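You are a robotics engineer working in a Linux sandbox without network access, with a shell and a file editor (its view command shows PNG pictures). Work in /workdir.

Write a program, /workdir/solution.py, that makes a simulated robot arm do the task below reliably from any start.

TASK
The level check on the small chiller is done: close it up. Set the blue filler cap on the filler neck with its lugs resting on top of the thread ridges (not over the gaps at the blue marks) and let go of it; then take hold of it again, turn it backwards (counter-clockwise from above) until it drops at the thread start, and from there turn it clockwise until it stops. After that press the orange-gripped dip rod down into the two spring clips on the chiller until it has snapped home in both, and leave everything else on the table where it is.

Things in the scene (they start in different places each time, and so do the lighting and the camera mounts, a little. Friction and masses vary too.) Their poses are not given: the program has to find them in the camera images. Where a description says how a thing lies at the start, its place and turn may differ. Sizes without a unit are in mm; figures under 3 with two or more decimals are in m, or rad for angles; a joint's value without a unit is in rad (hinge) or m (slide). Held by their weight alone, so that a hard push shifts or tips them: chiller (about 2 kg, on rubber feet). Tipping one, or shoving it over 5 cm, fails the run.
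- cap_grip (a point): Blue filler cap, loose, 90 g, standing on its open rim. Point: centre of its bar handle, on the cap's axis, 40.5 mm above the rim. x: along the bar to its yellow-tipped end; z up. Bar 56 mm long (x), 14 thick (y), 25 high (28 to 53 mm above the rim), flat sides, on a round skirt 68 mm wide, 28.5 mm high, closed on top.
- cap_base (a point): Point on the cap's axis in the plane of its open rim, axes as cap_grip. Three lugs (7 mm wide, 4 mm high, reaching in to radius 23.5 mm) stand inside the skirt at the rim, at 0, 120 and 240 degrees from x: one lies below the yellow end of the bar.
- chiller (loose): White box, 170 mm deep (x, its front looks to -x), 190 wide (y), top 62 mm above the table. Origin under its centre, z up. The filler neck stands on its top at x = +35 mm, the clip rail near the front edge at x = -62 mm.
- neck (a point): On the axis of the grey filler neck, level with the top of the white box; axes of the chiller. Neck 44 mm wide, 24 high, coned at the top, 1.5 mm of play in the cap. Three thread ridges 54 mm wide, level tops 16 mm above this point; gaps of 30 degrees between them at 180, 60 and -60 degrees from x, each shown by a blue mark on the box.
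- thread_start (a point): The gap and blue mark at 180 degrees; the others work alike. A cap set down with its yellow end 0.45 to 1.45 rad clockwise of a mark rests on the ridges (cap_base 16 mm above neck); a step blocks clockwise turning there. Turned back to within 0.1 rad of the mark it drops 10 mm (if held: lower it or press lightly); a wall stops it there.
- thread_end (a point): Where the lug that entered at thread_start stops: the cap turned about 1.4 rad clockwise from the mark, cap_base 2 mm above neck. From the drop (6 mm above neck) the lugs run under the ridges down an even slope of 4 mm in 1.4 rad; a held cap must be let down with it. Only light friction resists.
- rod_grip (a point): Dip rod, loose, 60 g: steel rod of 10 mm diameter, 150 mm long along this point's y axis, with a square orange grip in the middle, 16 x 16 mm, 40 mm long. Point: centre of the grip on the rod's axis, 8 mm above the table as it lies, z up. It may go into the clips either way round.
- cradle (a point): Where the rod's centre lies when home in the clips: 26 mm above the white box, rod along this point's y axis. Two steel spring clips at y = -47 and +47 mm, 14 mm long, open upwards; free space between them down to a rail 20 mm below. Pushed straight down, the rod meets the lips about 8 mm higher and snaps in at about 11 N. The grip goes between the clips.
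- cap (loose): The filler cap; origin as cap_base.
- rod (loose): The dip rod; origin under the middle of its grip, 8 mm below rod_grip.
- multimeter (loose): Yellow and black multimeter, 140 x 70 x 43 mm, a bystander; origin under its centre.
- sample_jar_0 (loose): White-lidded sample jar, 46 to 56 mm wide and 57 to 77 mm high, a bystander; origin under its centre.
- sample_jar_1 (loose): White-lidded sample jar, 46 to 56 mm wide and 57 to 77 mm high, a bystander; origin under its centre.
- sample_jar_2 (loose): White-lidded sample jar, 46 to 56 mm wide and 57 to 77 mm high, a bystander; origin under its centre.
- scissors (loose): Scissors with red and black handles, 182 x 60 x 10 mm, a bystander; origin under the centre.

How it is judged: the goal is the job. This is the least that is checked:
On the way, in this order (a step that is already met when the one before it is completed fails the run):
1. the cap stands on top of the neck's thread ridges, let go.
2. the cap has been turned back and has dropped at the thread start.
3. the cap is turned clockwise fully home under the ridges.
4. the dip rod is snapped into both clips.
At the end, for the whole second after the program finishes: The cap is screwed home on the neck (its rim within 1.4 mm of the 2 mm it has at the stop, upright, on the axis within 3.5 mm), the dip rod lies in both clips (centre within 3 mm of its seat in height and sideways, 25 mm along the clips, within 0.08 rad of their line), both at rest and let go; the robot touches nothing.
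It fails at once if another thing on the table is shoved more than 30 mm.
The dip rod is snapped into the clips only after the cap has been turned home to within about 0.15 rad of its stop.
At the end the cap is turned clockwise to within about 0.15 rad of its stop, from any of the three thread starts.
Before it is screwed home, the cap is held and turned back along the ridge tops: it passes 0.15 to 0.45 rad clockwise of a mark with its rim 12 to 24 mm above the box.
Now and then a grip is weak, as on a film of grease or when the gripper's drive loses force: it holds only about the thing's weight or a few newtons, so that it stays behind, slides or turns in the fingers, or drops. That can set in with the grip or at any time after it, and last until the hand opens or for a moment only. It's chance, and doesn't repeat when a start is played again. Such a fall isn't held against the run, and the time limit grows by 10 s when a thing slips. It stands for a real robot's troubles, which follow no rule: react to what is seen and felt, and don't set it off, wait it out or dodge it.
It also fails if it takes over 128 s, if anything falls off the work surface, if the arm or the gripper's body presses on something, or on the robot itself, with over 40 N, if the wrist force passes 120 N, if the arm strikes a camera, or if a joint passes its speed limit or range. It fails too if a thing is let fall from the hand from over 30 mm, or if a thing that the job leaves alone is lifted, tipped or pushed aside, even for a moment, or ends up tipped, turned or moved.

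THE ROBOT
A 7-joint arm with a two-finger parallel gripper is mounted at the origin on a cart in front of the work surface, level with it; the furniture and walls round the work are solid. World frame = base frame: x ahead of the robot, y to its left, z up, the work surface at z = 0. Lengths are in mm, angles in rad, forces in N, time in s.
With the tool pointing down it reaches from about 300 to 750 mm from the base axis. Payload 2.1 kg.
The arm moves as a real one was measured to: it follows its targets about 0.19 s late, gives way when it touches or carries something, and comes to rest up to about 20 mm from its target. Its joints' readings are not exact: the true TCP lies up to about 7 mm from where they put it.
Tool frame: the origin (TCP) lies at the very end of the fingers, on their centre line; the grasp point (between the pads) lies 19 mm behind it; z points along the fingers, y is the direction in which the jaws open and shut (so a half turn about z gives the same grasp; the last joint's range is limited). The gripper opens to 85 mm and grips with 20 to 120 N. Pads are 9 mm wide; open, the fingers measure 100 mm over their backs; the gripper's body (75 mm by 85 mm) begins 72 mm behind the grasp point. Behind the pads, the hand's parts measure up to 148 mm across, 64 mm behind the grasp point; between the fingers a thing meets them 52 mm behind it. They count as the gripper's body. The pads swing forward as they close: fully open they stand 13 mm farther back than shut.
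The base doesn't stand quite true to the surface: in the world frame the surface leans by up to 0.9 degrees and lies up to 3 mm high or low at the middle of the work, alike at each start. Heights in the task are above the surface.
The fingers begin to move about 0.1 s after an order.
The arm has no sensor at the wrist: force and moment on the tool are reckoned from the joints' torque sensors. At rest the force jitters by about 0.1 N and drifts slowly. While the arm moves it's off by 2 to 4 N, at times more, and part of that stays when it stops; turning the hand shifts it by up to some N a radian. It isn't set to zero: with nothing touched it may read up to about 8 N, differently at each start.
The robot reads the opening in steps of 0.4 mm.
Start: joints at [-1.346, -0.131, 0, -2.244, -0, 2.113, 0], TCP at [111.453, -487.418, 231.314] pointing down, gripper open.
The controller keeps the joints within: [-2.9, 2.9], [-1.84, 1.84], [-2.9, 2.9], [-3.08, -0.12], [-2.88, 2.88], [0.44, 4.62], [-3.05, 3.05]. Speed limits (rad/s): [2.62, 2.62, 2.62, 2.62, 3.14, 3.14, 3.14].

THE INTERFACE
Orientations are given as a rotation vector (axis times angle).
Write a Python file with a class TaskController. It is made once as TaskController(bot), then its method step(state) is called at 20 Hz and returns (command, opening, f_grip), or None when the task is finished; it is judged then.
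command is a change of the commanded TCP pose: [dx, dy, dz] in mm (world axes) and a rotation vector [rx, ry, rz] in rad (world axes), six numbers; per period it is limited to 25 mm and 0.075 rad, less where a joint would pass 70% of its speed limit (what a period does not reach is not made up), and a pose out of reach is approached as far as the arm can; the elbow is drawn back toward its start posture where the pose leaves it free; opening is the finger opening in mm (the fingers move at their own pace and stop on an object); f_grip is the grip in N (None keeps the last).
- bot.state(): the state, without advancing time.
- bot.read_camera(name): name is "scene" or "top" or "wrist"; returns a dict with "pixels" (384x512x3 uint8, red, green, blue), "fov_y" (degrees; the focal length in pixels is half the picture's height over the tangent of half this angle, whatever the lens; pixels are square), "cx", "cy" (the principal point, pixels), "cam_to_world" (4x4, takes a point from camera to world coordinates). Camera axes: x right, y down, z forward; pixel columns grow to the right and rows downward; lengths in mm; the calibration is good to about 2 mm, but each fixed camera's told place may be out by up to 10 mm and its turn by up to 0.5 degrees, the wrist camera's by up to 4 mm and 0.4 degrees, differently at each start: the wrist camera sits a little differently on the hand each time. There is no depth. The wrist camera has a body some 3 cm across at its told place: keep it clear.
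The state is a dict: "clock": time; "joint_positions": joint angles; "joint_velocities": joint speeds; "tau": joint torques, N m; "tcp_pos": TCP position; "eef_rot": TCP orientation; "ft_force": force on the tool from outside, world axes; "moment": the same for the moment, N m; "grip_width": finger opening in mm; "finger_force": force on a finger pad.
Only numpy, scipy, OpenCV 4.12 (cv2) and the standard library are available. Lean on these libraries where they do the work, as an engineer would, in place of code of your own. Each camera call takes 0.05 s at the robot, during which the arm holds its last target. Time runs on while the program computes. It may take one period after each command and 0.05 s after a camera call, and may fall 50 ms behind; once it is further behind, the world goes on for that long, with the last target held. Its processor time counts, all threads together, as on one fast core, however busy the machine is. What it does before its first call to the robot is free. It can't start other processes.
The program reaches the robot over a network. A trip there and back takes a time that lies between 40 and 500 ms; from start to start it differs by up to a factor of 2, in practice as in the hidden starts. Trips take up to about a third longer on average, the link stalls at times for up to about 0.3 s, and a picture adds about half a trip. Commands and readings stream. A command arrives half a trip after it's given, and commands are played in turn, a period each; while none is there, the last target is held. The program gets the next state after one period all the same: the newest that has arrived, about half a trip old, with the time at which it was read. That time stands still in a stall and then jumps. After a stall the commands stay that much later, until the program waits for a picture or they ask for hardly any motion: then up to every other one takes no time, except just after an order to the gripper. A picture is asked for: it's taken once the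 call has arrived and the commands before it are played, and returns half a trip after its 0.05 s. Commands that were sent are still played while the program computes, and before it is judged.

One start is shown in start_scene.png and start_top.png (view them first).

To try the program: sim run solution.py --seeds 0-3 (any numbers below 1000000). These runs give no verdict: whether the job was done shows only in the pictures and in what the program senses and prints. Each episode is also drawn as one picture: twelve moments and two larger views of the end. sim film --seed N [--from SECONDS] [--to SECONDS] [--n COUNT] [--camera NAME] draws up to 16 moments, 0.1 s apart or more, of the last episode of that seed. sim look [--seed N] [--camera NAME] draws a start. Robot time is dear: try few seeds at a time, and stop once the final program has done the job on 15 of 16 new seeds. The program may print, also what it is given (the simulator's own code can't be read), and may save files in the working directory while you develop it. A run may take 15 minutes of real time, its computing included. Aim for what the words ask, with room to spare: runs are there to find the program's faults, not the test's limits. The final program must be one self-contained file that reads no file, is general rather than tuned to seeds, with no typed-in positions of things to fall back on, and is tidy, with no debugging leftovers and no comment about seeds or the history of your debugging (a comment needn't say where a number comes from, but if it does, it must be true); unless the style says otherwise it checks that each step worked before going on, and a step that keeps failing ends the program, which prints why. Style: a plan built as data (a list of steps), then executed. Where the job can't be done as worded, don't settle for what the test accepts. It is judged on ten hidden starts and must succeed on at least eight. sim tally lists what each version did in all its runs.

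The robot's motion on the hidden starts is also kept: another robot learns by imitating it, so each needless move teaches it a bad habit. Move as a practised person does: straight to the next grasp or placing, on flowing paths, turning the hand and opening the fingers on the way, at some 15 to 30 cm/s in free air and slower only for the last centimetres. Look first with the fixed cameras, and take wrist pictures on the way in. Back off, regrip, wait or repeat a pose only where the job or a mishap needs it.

View /workdir/start_scene.png

View /workdir/start_top.png

```bash
cd /workdir; ls -la; sim --help; sim run --help; sim film --help; sim look --help; nproc; python3 -c "import cv2,scipy,numpy;print(cv2.__version__,scipy.__version__,numpy.__version__)"
```

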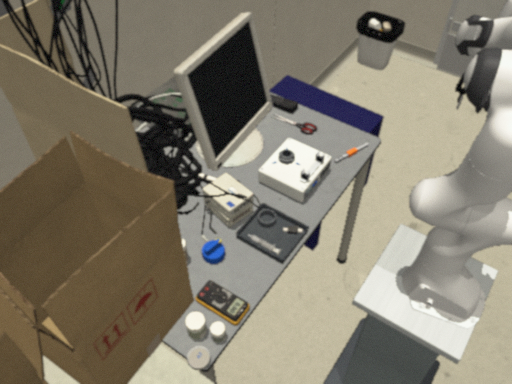

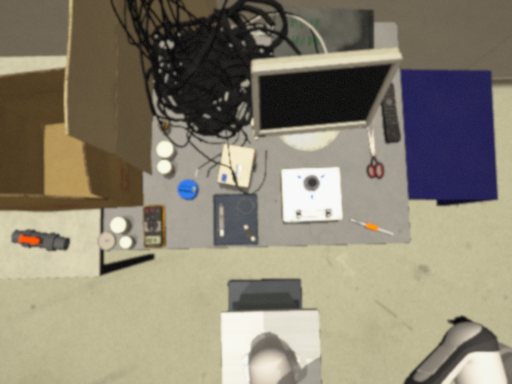

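```text
total 608
drwxr-xr-x  3 agent agent   4096 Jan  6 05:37 .
drwxr-xr-x 23 root  root    4096 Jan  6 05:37 ..
drwxr-xr-x  2 agent agent   4096 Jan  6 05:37 pics
-rw-r--r--  1 agent agent 332283 Jan  1  1970 start_scene.png
-rw-r--r--  1 agent agent 273812 Jan  1  1970 start_top.png
usage: sim [-h] {run,look,film,tally} ...

positional arguments:
  {run,look,film,tally}

options:
  -h, --help            show this help message and exit
usage: sim run [-h] [--seeds SEEDS] [--film] program

positional arguments:
  program

options:
  -h, --help     show this help message and exit
  --seeds SEEDS
  --film
usage: sim film [-h] [--seed SEED] [--from START] [--to STOP] [--n N]
                [--camera CAMERA]

options:
  -h, --help       show this help message and exit
  --seed SEED
  --from START
  --to STOP
  --n N
  --camera CAMERA
usage: sim look [-h] [--seed SEED] [--camera CAMERA]

options:
  -h, --help       show this help message and exit
  --seed SEED
  --camera CAMERA
4
4.12.0 1.16.1 2.3.5
```

```bash
cd /workdir; for s in 0 1 2 3 4 5 6 7; do sim look --seed $s --camera top; done; sim look --seed 0 --camera wrist; sim look --seed 0 --camera scene; ls pics; sim tally
```

```text
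picture: /workdir/pics/look_1.png
picture: /workdir/pics/look_2.png
picture: /workdir/pics/look_3.png
picture: /workdir/pics/look_4.png
picture: /workdir/pics/look_5.png
picture: /workdir/pics/look_6.png
picture: /workdir/pics/look_7.png
picture: /workdir/pics/look_8.png
picture: /workdir/pics/look_9.png
picture: /workdir/pics/look_10.png
look_1.png
look_10.png
look_2.png
look_3.png
look_4.png
look_5.png
look_6.png
look_7.png
look_8.png
look_9.png
no runs yet
```

```bash
cd /workdir; python3 -c "
import cv2,numpy as np
ims=[cv2.imread(f'pics/look_{i}.png') for i in range(1,9)]
print(ims[0].shape)
ims=[cv2.resize(cv2.resize(i,(512,384))[110:280,80:440],None,fx=2.4,fy=2.4,interpolation=cv2.INTER_CUBIC) for i in ims]
cv2.imwrite('m.png',np.vstack([np.hstack(ims[i:i+2]) for i in range(0,8,2)]))"
```

View /workdir/m.png

View /workdir/pics/look_9.png

```text
(384, 512, 3)
```

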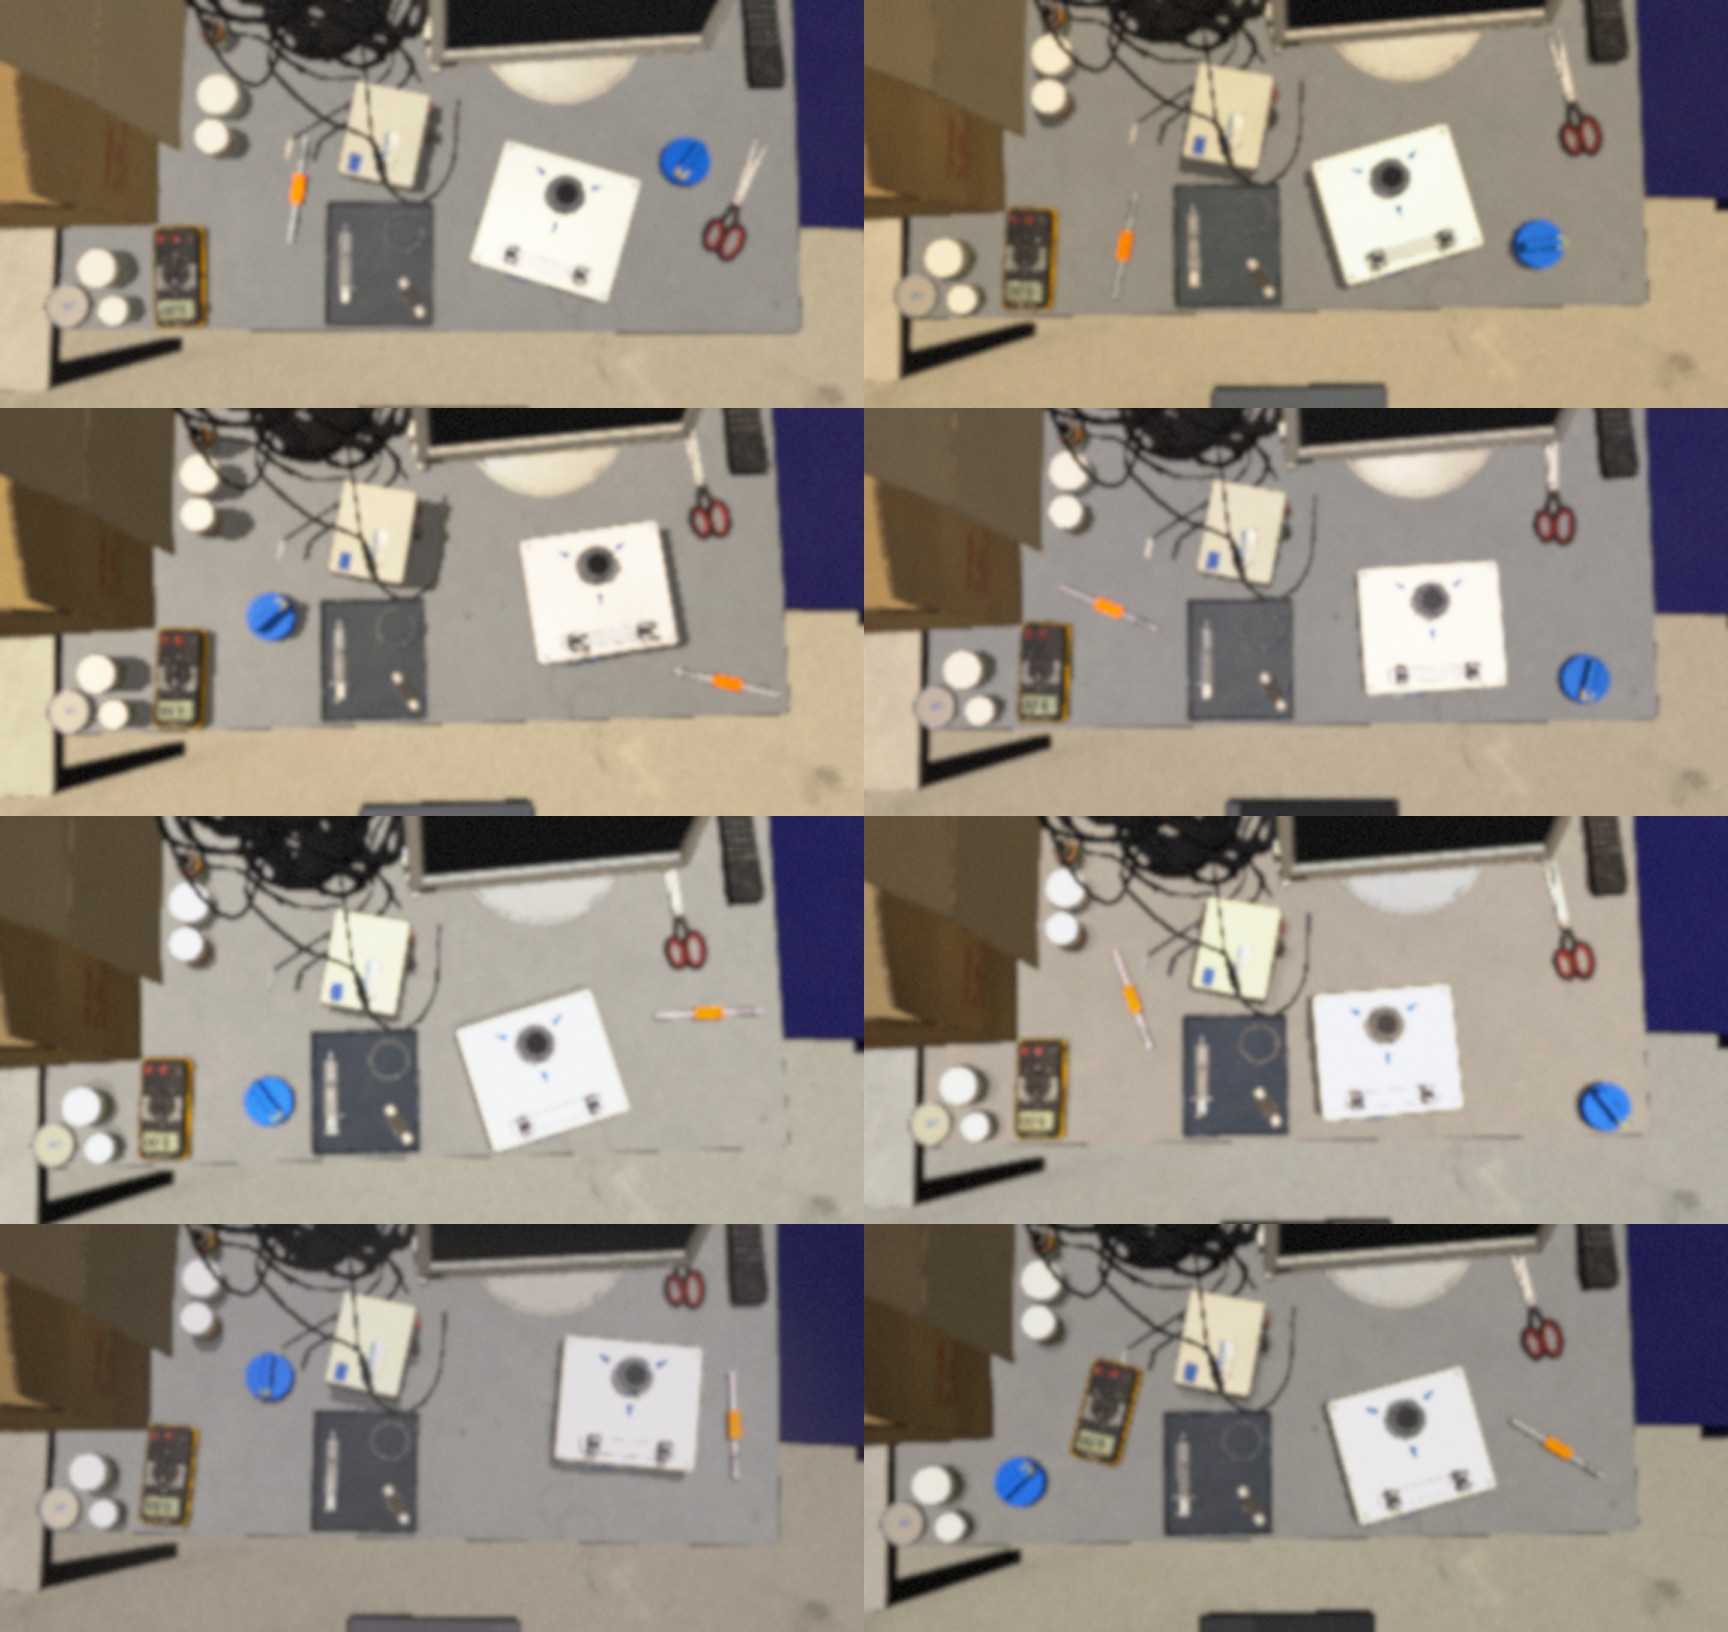

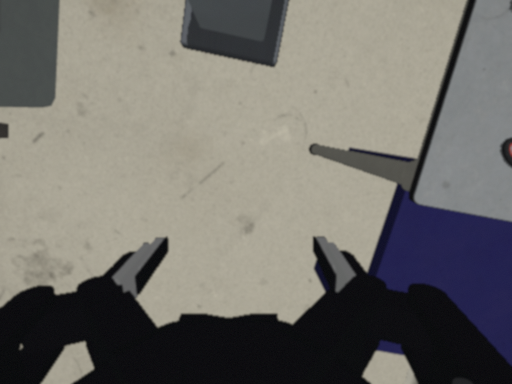

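```bash
cd /workdir; mkdir -p dev; cat > dev/p0.py <<'E'
import numpy as np, pickle, time
class TaskController:
    def __init__(s,bot):
        s.bot=bot
        d={}
        st=bot.state(); print(st)
        for n in ("top","scene","wrist"):
            c=bot.read_camera(n); d[n]=c
            print(n,{k:v for k,v in c.items() if k!='pixels'}, bot.state()['clock'])
        d['st']=st
        pickle.dump(d,open('/workdir/dev/p0_%d.pkl'%(time.time()*10%1e7),'wb'))
    def step(s,st):
        return None
E
sim run dev/p0.py --seeds 0-1; ls dev
```

```text
seed 0: ran (3.83 s)
  peaks (forces smoothed over 0.04 s; joint_speed as a share of its limit): {'wrist_N': 0.04, 'joint_speed': 0.0}
  printed:
    {'clock': 0.0, 'joint_positions': array([-1.34601272e+00, -1.23932048e-01,  2.44258729e-05, -2.24305281e+00,
           -1.03327575e-05,  2.11268574e+00,  2.40310349e-05]), 'joint_velocities': array([-6.73199727e-04, -5.12124992e-04, -7.59720190e-04,  7.99045080e-05,
            2.00955368e-04,  1.31322522e-03,  6.94591850e-05]), 'tau': array([ -0.9395172 , -28.95950236,  -0.972906  ,  25.25427858,
             0.39223283,   3.078635  ,   0.03070685]), 'tcp_pos': array([ 111.3660891 , -487.02106251,  228.03084139]), 'eef_rot': array([-2.45344063,  1.95577169,  0.00790573]), 'ft_force': array([ 2.02543535,  1.56335925, -2.47002431]), 'moment': array([ 0.26321892, -0.22205026,  0.07425009]), 'finger_force': 0.0, 'grip_width': 85.41}
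    top {'fov_y': 49.40212851797403, 'cx': 256.784798589732, 'cy': 182.90647946364555, 'cam_to_world': array([[-1.34251298e-04, -9.95823444e-01,  9.12997831e-02,
             4.49921661e+02],
           [-9.99977120e-01, -4.83801572e-04, -6.74732353e-03,
             5.34072043e+01],
           [ 6.76331393e-03, -9.12986000e-02, -9.95800594e-01,
             1.39043127e+03],
           [ 0.00000000e+00,  0.00000000e+00,  0.00000000e+00,
             1.00000000e+00]])} 0.5583
    scene {'fov_y': 42.62823544862134, 'cx': 252.7082303500568, 'cy': 189.5136102625536, 'cam_to_world': array([[-8.53991272e-01, -3.92041779e-01,  3.42055773e-01,
             1.63727105e+01],
           [-5.20267088e-01,  6.49265624e-01, -5.54775907e-01,
             8.47078924e+02],
           [-4.58972157e-03, -6.51734143e-01, -7.58433610e-01,
             1.21244829e+03],
           [ 0.00000000e+00,  0.00000000e+00,  0.00000000e+00,
             1.00000000e+00]])} 1.3667
    wrist {'fov_y': 67.95231698327187, 'cx': 255.19678648230928, 'cy': 192.8320655452472, 'cam_to_world': array([[ 9.74644590e-01,  2.17516955e-01,  5.24814076e-02,
             1.07564659e+02],
           [ 2.23757620e-01, -9.48157122e-01, -2.25678088e-01,
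            -4.20838442e+02],
           [ 6.71809814e-04,  2.31699042e-01, -9.72787285e-01,
             3.99108445e+02],
           [ 0.00000000e+00,  0.00000000e+00,  0.00000000e+00,
             1.00000000e+00]])} 2.2667
seed 1: ran (3.83 s)
  peaks (forces smoothed over 0.04 s; joint_speed as a share of its limit): {'wrist_N': 0.04, 'joint_speed': 0.0}
  printed:
    {'clock': 0.0, 'joint_positions': array([-1.34599727e+00, -1.23917882e-01,  2.86964468e-06, -2.24306820e+00,
           -5.96633111e-06,  2.11272662e+00, -6.52095121e-06]), 'joint_velocities': array([-0.00056689, -0.00024214,  0.0006273 ,  0.00070883,  0.00029221,
            0.0007614 ,  0.00027774]), 'tau': array([  0.86740609, -28.16066317,   0.826209  ,  23.25010647,
             0.76084365,   2.25216004,  -0.06064703]), 'tcp_pos': array([ 111.36528993, -487.02549239,  228.02025564]), 'eef_rot': array([-2.45346407,  1.95574551,  0.00788546]), 'ft_force': array([-0.41078007, -3.15131724, -0.68174248]), 'moment': array([-0.0247938 , -0.00697305, -0.00547256]), 'finger_force': 0.0, 'grip_width': 85.41}
    top {'fov_y': 49.40212851797403, 'cx': 256.784798589732, 'cy': 182.90647946364555, 'cam_to_world': array([[-1.90603537e-02, -9.97563096e-01,  6.71161147e-02,
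             4.44667381e+02],
           [-9.99786788e-01,  1.84835008e-02, -9.20541319e-03,
             4.41862693e+01],
           [ 7.94243972e-03, -6.72772631e-02, -9.97702705e-01,
             1.38287741e+03],
           [ 0.00000000e+00,  0.00000000e+00,  0.00000000e+00,
             1.00000000e+00]])} 0.5667
    scene {'fov_y': 42.62823544862134, 'cx': 252.7082303500568, 'cy': 189.5136102625536, 'cam_to_world': array([[-8.26642714e-01, -4.29464397e-01,  3.63623645e-01,
             3.42598936e+01],
           [-5.62690426e-01,  6.23459126e-01, -5.42842706e-01,
             8.66625206e+02],
           [ 6.42713526e-03, -6.53344511e-01, -7.57033448e-01,
             1.21098687e+03],
           [ 0.00000000e+00,  0.00000000e+00,  0.00000000e+00,
             1.00000000e+00]])} 1.3667
    wrist {'fov_y': 67.95231698327187, 'cx': 255.19678648230928, 'cy': 192.8320655452472, 'cam_to_world': array([[ 9.74644678e-01,  2.17516557e-01,  5.24814088e-02,
             1.07561545e+02],
           [ 2.23757234e-01, -9.48157194e-01, -2.25678170e-01,
            -4.20838814e+02],
           [ 6.71886579e-04,  2.31699123e-01, -9.72787266e-01,
             3.99104748e+02],
           [ 0.00000000e+00,  0.00000000e+00,  0.00000000e+00,
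             1.00000000e+00]])} 2.2583
2 run
p0.py
p0_2139507.pkl
p0_2139509.pkl
```

```bash
cd /workdir; for s in 8 9 10 11 12 13 14 15 16 17 18 19 20 21 22 23; do sim look --seed $s --camera top >/dev/null; done; ls pics | wc -l; python3 -c "
import cv2,numpy as np
ims=[cv2.imread(f'pics/look_{i}.png') for i in range(11,27)]
ims=[cv2.resize(i[110:270,90:430],None,fx=1.4,fy=1.4,interpolation=cv2.INTER_CUBIC) for i in ims]
cv2.imwrite('m.png',np.vstack([np.hstack(ims[i:i+4]) for i in range(0,16,4)]))
import pickle,glob
d=pickle.load(open(sorted(glob.glob('dev/p0_*.pkl'))[0],'rb'))
cv2.imwrite('m2.png',np.hstack([cv2.resize(d[n]['pixels'][...,::-1],None,fx=2,fy=2,interpolation=cv2.INTER_CUBIC) for n in ('top','scene')]))
"
```

View /workdir/m.png

View /workdir/m2.png

```text
26
```

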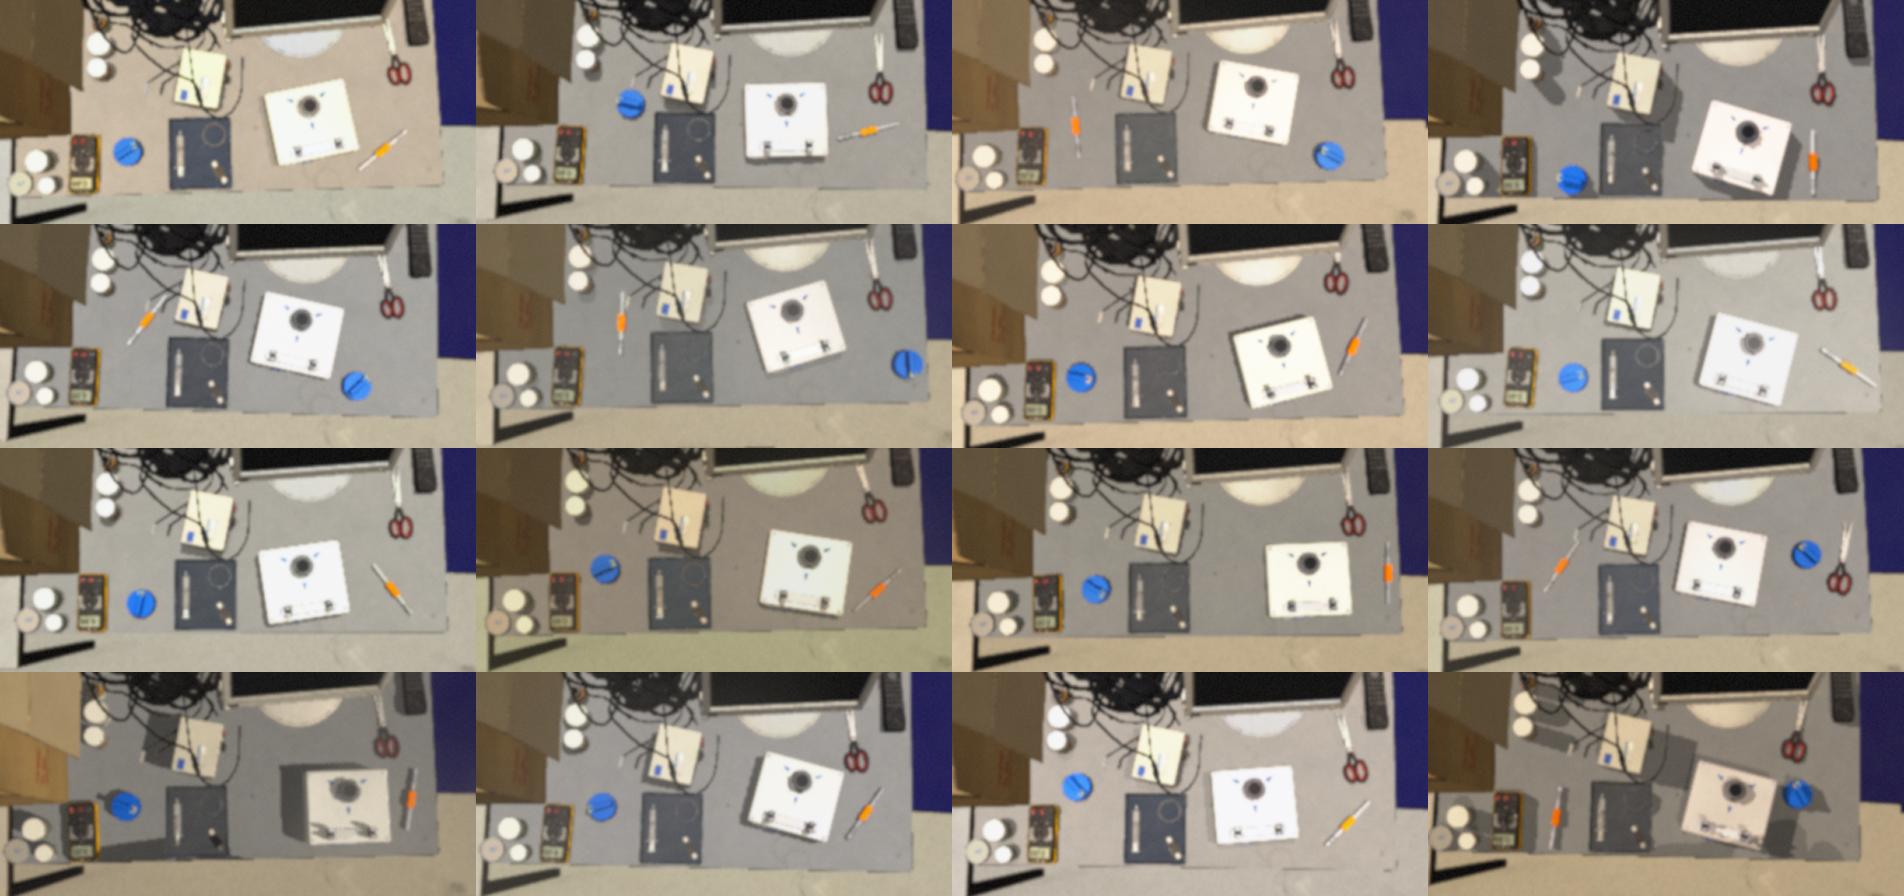

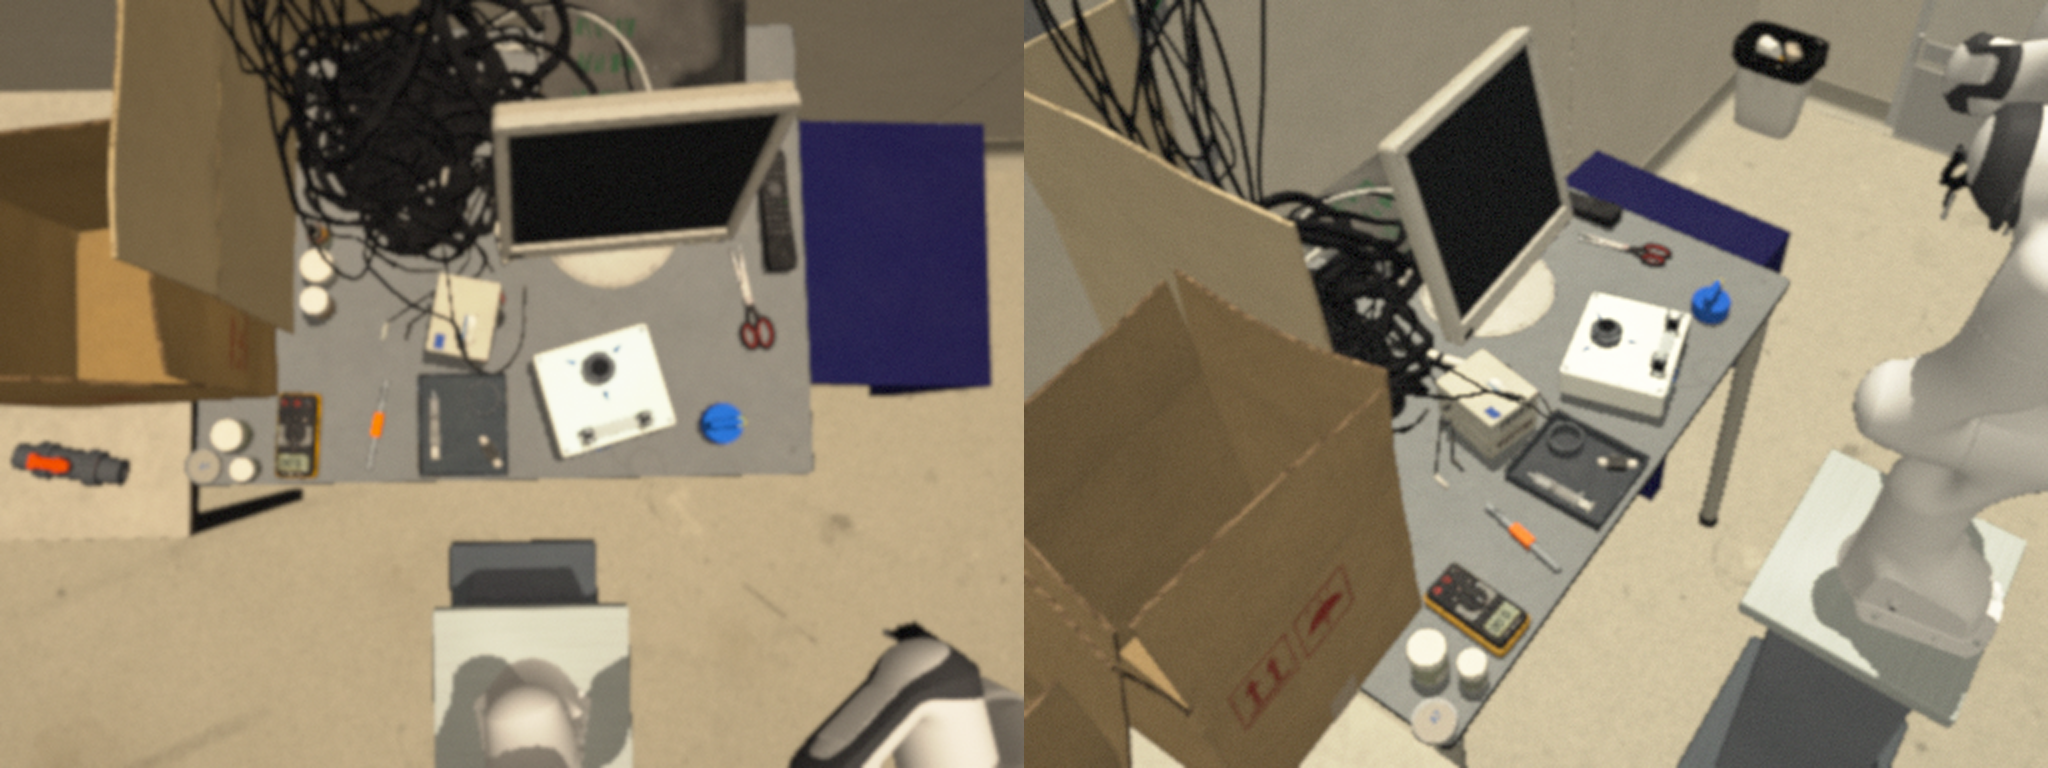

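```bash
cd /workdir; cat > dev/coarse.py <<'E'
import cv2, numpy as np
from scipy.spatial.transform import Rotation as Rot
class View:
    def __init__(s,shot):
        s.rgb=shot["pixels"]; h=s.rgb.shape[0]
        s.f=h/2/np.tan(np.radians(shot["fov_y"])/2); s.c=np.array([shot["cx"],shot["cy"]])
        T=np.array(shot["cam_to_world"]); s.R,s.t=T[:3,:3],T[:3,3]
        s.hsv=cv2.cvtColor(s.rgb,cv2.COLOR_RGB2HSV)
    def project(s,P):
        q=(np.asarray(P)-s.t)@s.R
        return q[...,:2]/q[...,2:]*s.f+s.c
    def on_plane(s,uv,z):
        uv=np.asarray(uv,float)
        d=np.concatenate([(uv-s.c)/s.f,np.ones(uv.shape[:-1]+(1,))],-1)@s.R.T
        return s.t+d*((z-s.t[2])/d[...,2:])
def blobs(mask,min_px):
    n,lab,st,_=cv2.connectedComponentsWithStats(mask.astype(np.uint8))
    for i in range(1,n):
        if st[i,4]>=min_px: yield np.argwhere(lab==i)[:,::-1].astype(float)
def rect(xy):
    c,(w,h),a=cv2.minAreaRect(xy.astype(np.float32)); a=np.radians(a)
    return (np.array(c),w,h,a) if w>=h else (np.array(c),h,w,a+np.pi/2)
def reach(c): return 280<np.hypot(*c[:2])<780 and c[0]>250
def find_cap(v):
    m=cv2.inRange(v.hsv,(98,140,70),(116,255,255)); best=None
    for px in blobs(m,100):
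        c,l,w,a=rect(v.on_plane(px,28)[:,:2])
        e=abs(l-66)+abs(w-66)
        if reach(c) and e<35 and (best is None or e<best[0]): best=(e,c)
    return best
def find_rod(v):
    m=cv2.inRange(v.hsv,(4,140,140),(27,255,255)); out=[]
    for px in blobs(m,20):
        xy=v.on_plane(px,12)[:,:2]
        c,l,w,a=rect(xy)
        e=abs(l-38)+2*abs(w-14)
        u=np.linalg.svd(xy-xy.mean(0),full_matrices=False)[2][0]
        if reach(c) and e<30: out.append((e,xy.mean(0),np.arctan2(u[1],u[0]),l,w))
    return sorted(out,key=lambda o:o[0])
def find_chiller(v):
    g=v.rgb.min(2); best=None
    for th in range(90,250,10):
        m=cv2.morphologyEx((g>th).astype(np.uint8),cv2.MORPH_OPEN,np.ones((3,3)))
        for c in cv2.findContours(m,cv2.RETR_LIST,cv2.CHAIN_APPROX_SIMPLE)[0]:
            if not 1500<cv2.contourArea(c)<5000: continue
            xy=v.on_plane(cv2.convexHull(c)[:,0],62)[:,:2]
            ce,l,w,a=rect(xy)
            e=abs(l-187)+abs(w-167)+100*(1-cv2.contourArea(xy.astype(np.float32))/(l*w))
            if reach(ce) and e<35 and (best is None or e<best[0]): best=(e,ce,(a)%np.pi-np.pi/2,th,l,w)
    return best
if __name__=="__main__":
    import pickle,glob
    d=pickle.load(open(sorted(glob.glob('dev/p0_*.pkl'))[0],'rb'))['top']
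    np.set_printoptions(precision=2,suppress=True,legacy='1.25')
    for i in list(range(1,9))+list(range(11,27)):
        d['pixels']=cv2.imread(f'pics/look_{i}.png')[...,::-1].copy(); v=View(d)
        f=lambda t: None if t is None else np.hstack(t)
        print(i,f(find_cap(v)),[f(r) for r in find_rod(v)],f(find_chiller(v)))
E
python3 dev/coarse.py
python3 - <<'E'
import sys; sys.path.insert(0,'/workdir/dev')
from coarse import *
import pickle,glob
np.set_printoptions(precision=3,suppress=True)
d=pickle.load(open(sorted(glob.glob('/workdir/dev/p0_*.pkl'))[0],'rb'))
print(d['top']['cam_to_world'])
a,b=View(d['top']),View(d['scene'])
def tri(p,q):
    p=np.array(p)/2; q=(np.array(q)-[1024,0])/2
    zs=np.arange(-50,900,2.); e=[np.linalg.norm(b.project(a.on_plane(p,z))-q) for z in zs]
    return a.on_plane(p,zs[np.argmin(e)]),min(e)
print('mon TL',tri((495,112),(1385,150)),'TR',tri((797,92),(1527,32)),'BL',tri((503,255),(1455,338)),'BR',tri((735,238),(1572,212)))
print('flap',tri((113,257),(1293,225)),tri((293,332),(1350,390)))
print('beige',tri((490,360),(1497,432)),tri((428,350),(1440,385)), tri((500,280),(1487,350)))
print('boxcorner',tri((275,395),(1420,608)), tri((200,385),(1385,372)))
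st=d['st'];R=Rot.from_rotvec(st['eef_rot']).as_matrix();print(R)
T=d['wrist']['cam_to_world'];print(R.T@T[:3,:3],R.T@(T[:3,3]-st['tcp_pos']))
E
```

```text
1 [  10.63  548.66 -320.23] [array([ 10.04, 522.35, 206.13,   3.01,  37.14,  18.59])] [   2.72  471.32 -138.7    -0.31  190.    186.08  166.54]
2 [  14.99  438.3  -301.42] [array([  9.59, 445.85, 257.78,   2.97,  39.62,  17.98]), array([ 11.67, 478.93, 352.14,  -3.07,  39.91,   9.12])] [   2.23  494.84 -110.25    0.27  180.    186.01  166.69]
3 [ 18.39 495.51 239.3 ] [array([   6.11,  394.11, -378.19,   -1.83,   38.7 ,   16.71])] [   2.9   518.9  -195.24    0.13  170.    186.17  166.39]
4 [  15.16  403.15 -363.54] [array([  5.08, 509.27, 279.16,   1.15,  38.45,  16.31])] [   1.79  472.93 -155.43    0.05  180.    186.86  167.21]
5 [ 11.57 393.96 243.99] [array([   6.35,  499.91, -356.73,   -1.54,   33.28,   13.19])] [   3.24  428.17 -120.01    0.29  200.    185.99  167.86]
6 [  13.05  373.69 -388.42] [array([  4.82, 530.99, 246.38,  -2.78,  35.56,  15.19]), array([ 24.29, 361.17, 342.66,   3.04,  29.6 ,   6.06]), array([ 29.09, 436.33, 338.63,   3.11,  45.62,   3.27])] [  2.45 452.12 -96.29   0.07 180.   186.04 166.51]
7 [ 15.59 573.18 241.07] [array([   6.39,  496.36, -391.31,   -3.13,   33.18,   13.22])] [   2.83  526.02 -238.69   -0.1   160.    187.73  167.67]
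8 [  9.39 432.23 394.71] [array([   5.06,  464.03, -334.92,    1.03,   38.08,   16.49])] [   2.61  471.42 -128.65    0.25  170.    186.82  168.26]
11 [ 16.63 426.49 279.59] [array([   7.07,  419.71, -314.51,    2.23,   35.11,   16.09]), array([ 14.87, 352.55, 352.82,   3.  ,  36.57,   7.28]), array([ 18.71, 444.9 , 349.34,  -3.1 ,  46.22,   8.76])] [   3.22  487.07 -143.08    0.18  180.    185.45  167.44]
12 [ 18.19 535.68 214.57] [array([   3.92,  463.3 , -339.1 ,    1.82,   36.23,   15.08])] [   2.79  493.37 -140.37    0.01  170.    186.9   166.52]
13 [  15.4   406.07 -297.08] [array([  5.71, 487.17, 290.8 ,  -3.03,  37.55,  16.63])] [   2.06  532.13 -122.79   -0.2   160.    187.12  167.58]
14 [ 10.12 360.28 242.01] [array([   6.76,  390.78, -318.74,    3.12,   36.1 ,   16.43])] [   3.34  430.52 -145.99   -0.31  190.    188.99  167.2 ]
15 [  13.73  391.76 -246.76] [array([  6.3 , 557.29, 235.71,   2.47,  35.45,  15.87])] [   2.08  512.6  -112.93   -0.23  170.    186.74  167.82]
16 [  10.28  442.24 -424.09] [array([  9.8 , 550.33, 239.49,   3.08,  33.08,  16.44])] [   3.07  531.14 -163.86    0.27  180.    187.24  168.23]
17 [  9.43 421.93 277.03] [array([  12.11,  483.08, -360.56,    2.7 ,   40.07,   19.02])] [   2.88  449.02 -185.98    0.23  200.    185.7   166.46]
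18 [ 15.89 422.77 239.95] [array([   3.2 ,  433.02, -404.28,   -2.18,   35.21,   13.79])] [   2.28  457.2  -163.24   -0.28  220.    186.74  165.82]
19 [ 15.89 414.93 248.13] [array([   8.3 ,  439.51, -338.4 ,   -2.47,   34.52,   16.41])] [   1.36  461.   -125.14    0.13  180.    186.98  167.03]
20 [ 17.4  497.81 274.9 ] [array([   4.68,  436.42, -359.52,    2.28,   37.53,   16.1 ])] [   1.86  481.33 -185.04   -0.18  160.    187.03  167.46]
21 [ 15.7  450.25 241.32] [array([   6.57,  475.28, -443.39,   -3.12,   36.45,   16.51]), array([ 22.67, 460.72, 325.5 ,   3.13,  39.21,   3.27]), array([ 28.86, 378.65, 325.79,   3.14,  45.38,   3.26])] [   3.57  463.23 -244.86    0.02  160.    188.05  166.43]
22 [  15.18  518.23 -305.03] [array([  4.85, 505.49, 267.57,   2.56,  36.24,  15.54])] [   2.27  502.1  -103.16   -0.21  150.    186.68  167.71]
23 [  8.97 467.21 283.21] [array([   8.46,  471.76, -383.36,    2.95,   36.89,   17.67])] [   4.45  455.7  -225.94    0.02  140.    184.85  165.54]
24 [ 17.76 466.22 280.31] [array([   8.15,  440.57, -331.47,    2.46,   35.74,   16.95])] [   3.12  480.83 -163.57   -0.29  170.    186.38  165.87]
25 [ 15.12 511.02 284.54] [array([   5.63,  415.98, -345.57,    2.34,   32.79,   13.79]), array([ 21.3 , 351.89, 339.77,   2.98,  27.31,   8.69]), array([ 29.02, 420.57, 335.5 ,   3.11,  45.55,   3.26])] [   3.12  463.05 -122.55    0.06  190.    185.88  166.09]
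26 [  14.6   482.47 -281.94] [array([ 13.23, 441.47, 281.15,   2.94,  35.88,  19.56])] [   5.98  461.47 -117.65   -0.27  130.    185.99  165.78]
[[  -0.019   -0.998    0.067  444.667]
 [  -1.       0.018   -0.009   44.186]
 [   0.008   -0.067   -0.998 1382.877]
 [   0.       0.       0.       1.   ]]
mon TL (array([819.08 ,  51.672, 396.   ]), np.float64(0.6958875081353302)) TR (array([ 839.648, -317.053,  392.   ]), np.float64(0.38504880444874023)) BL (array([708.276,  45.505,  78.   ]), np.float64(4.784612682030759)) BR (array([ 730.429, -324.635,   72.   ]), np.float64(3.174679319008482))
flap (array([604.434, 406.73 , 614.   ]), np.float64(1.1178140397954905)) (array([567.586, 321.787, 294.   ]), np.float64(32.23771393200067))
beige (array([550.337,  70.947, -30.   ]), np.float64(20.558237487747263)) (array([552.712, 158.318, 158.   ]), np.float64(31.978389590116752)) (array([666.77,  50.91,  88.  ]), np.float64(1.833596345108795))
boxcorner (array([496.136, 422.689,  14.   ]), np.float64(2.4593488147559275)) (array([492.462, 385.553, 450.   ]), np.float64(17.243395443703523))
[[ 0.223 -0.975 -0.001]
 [-0.975 -0.223  0.006]
 [-0.006  0.    -1.   ]]
[[-0.001  0.971  0.238]
 [-1.    -0.001 -0.001]
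 [-0.001 -0.238  0.971]] [ -66.467  -11.046 -170.661]
```

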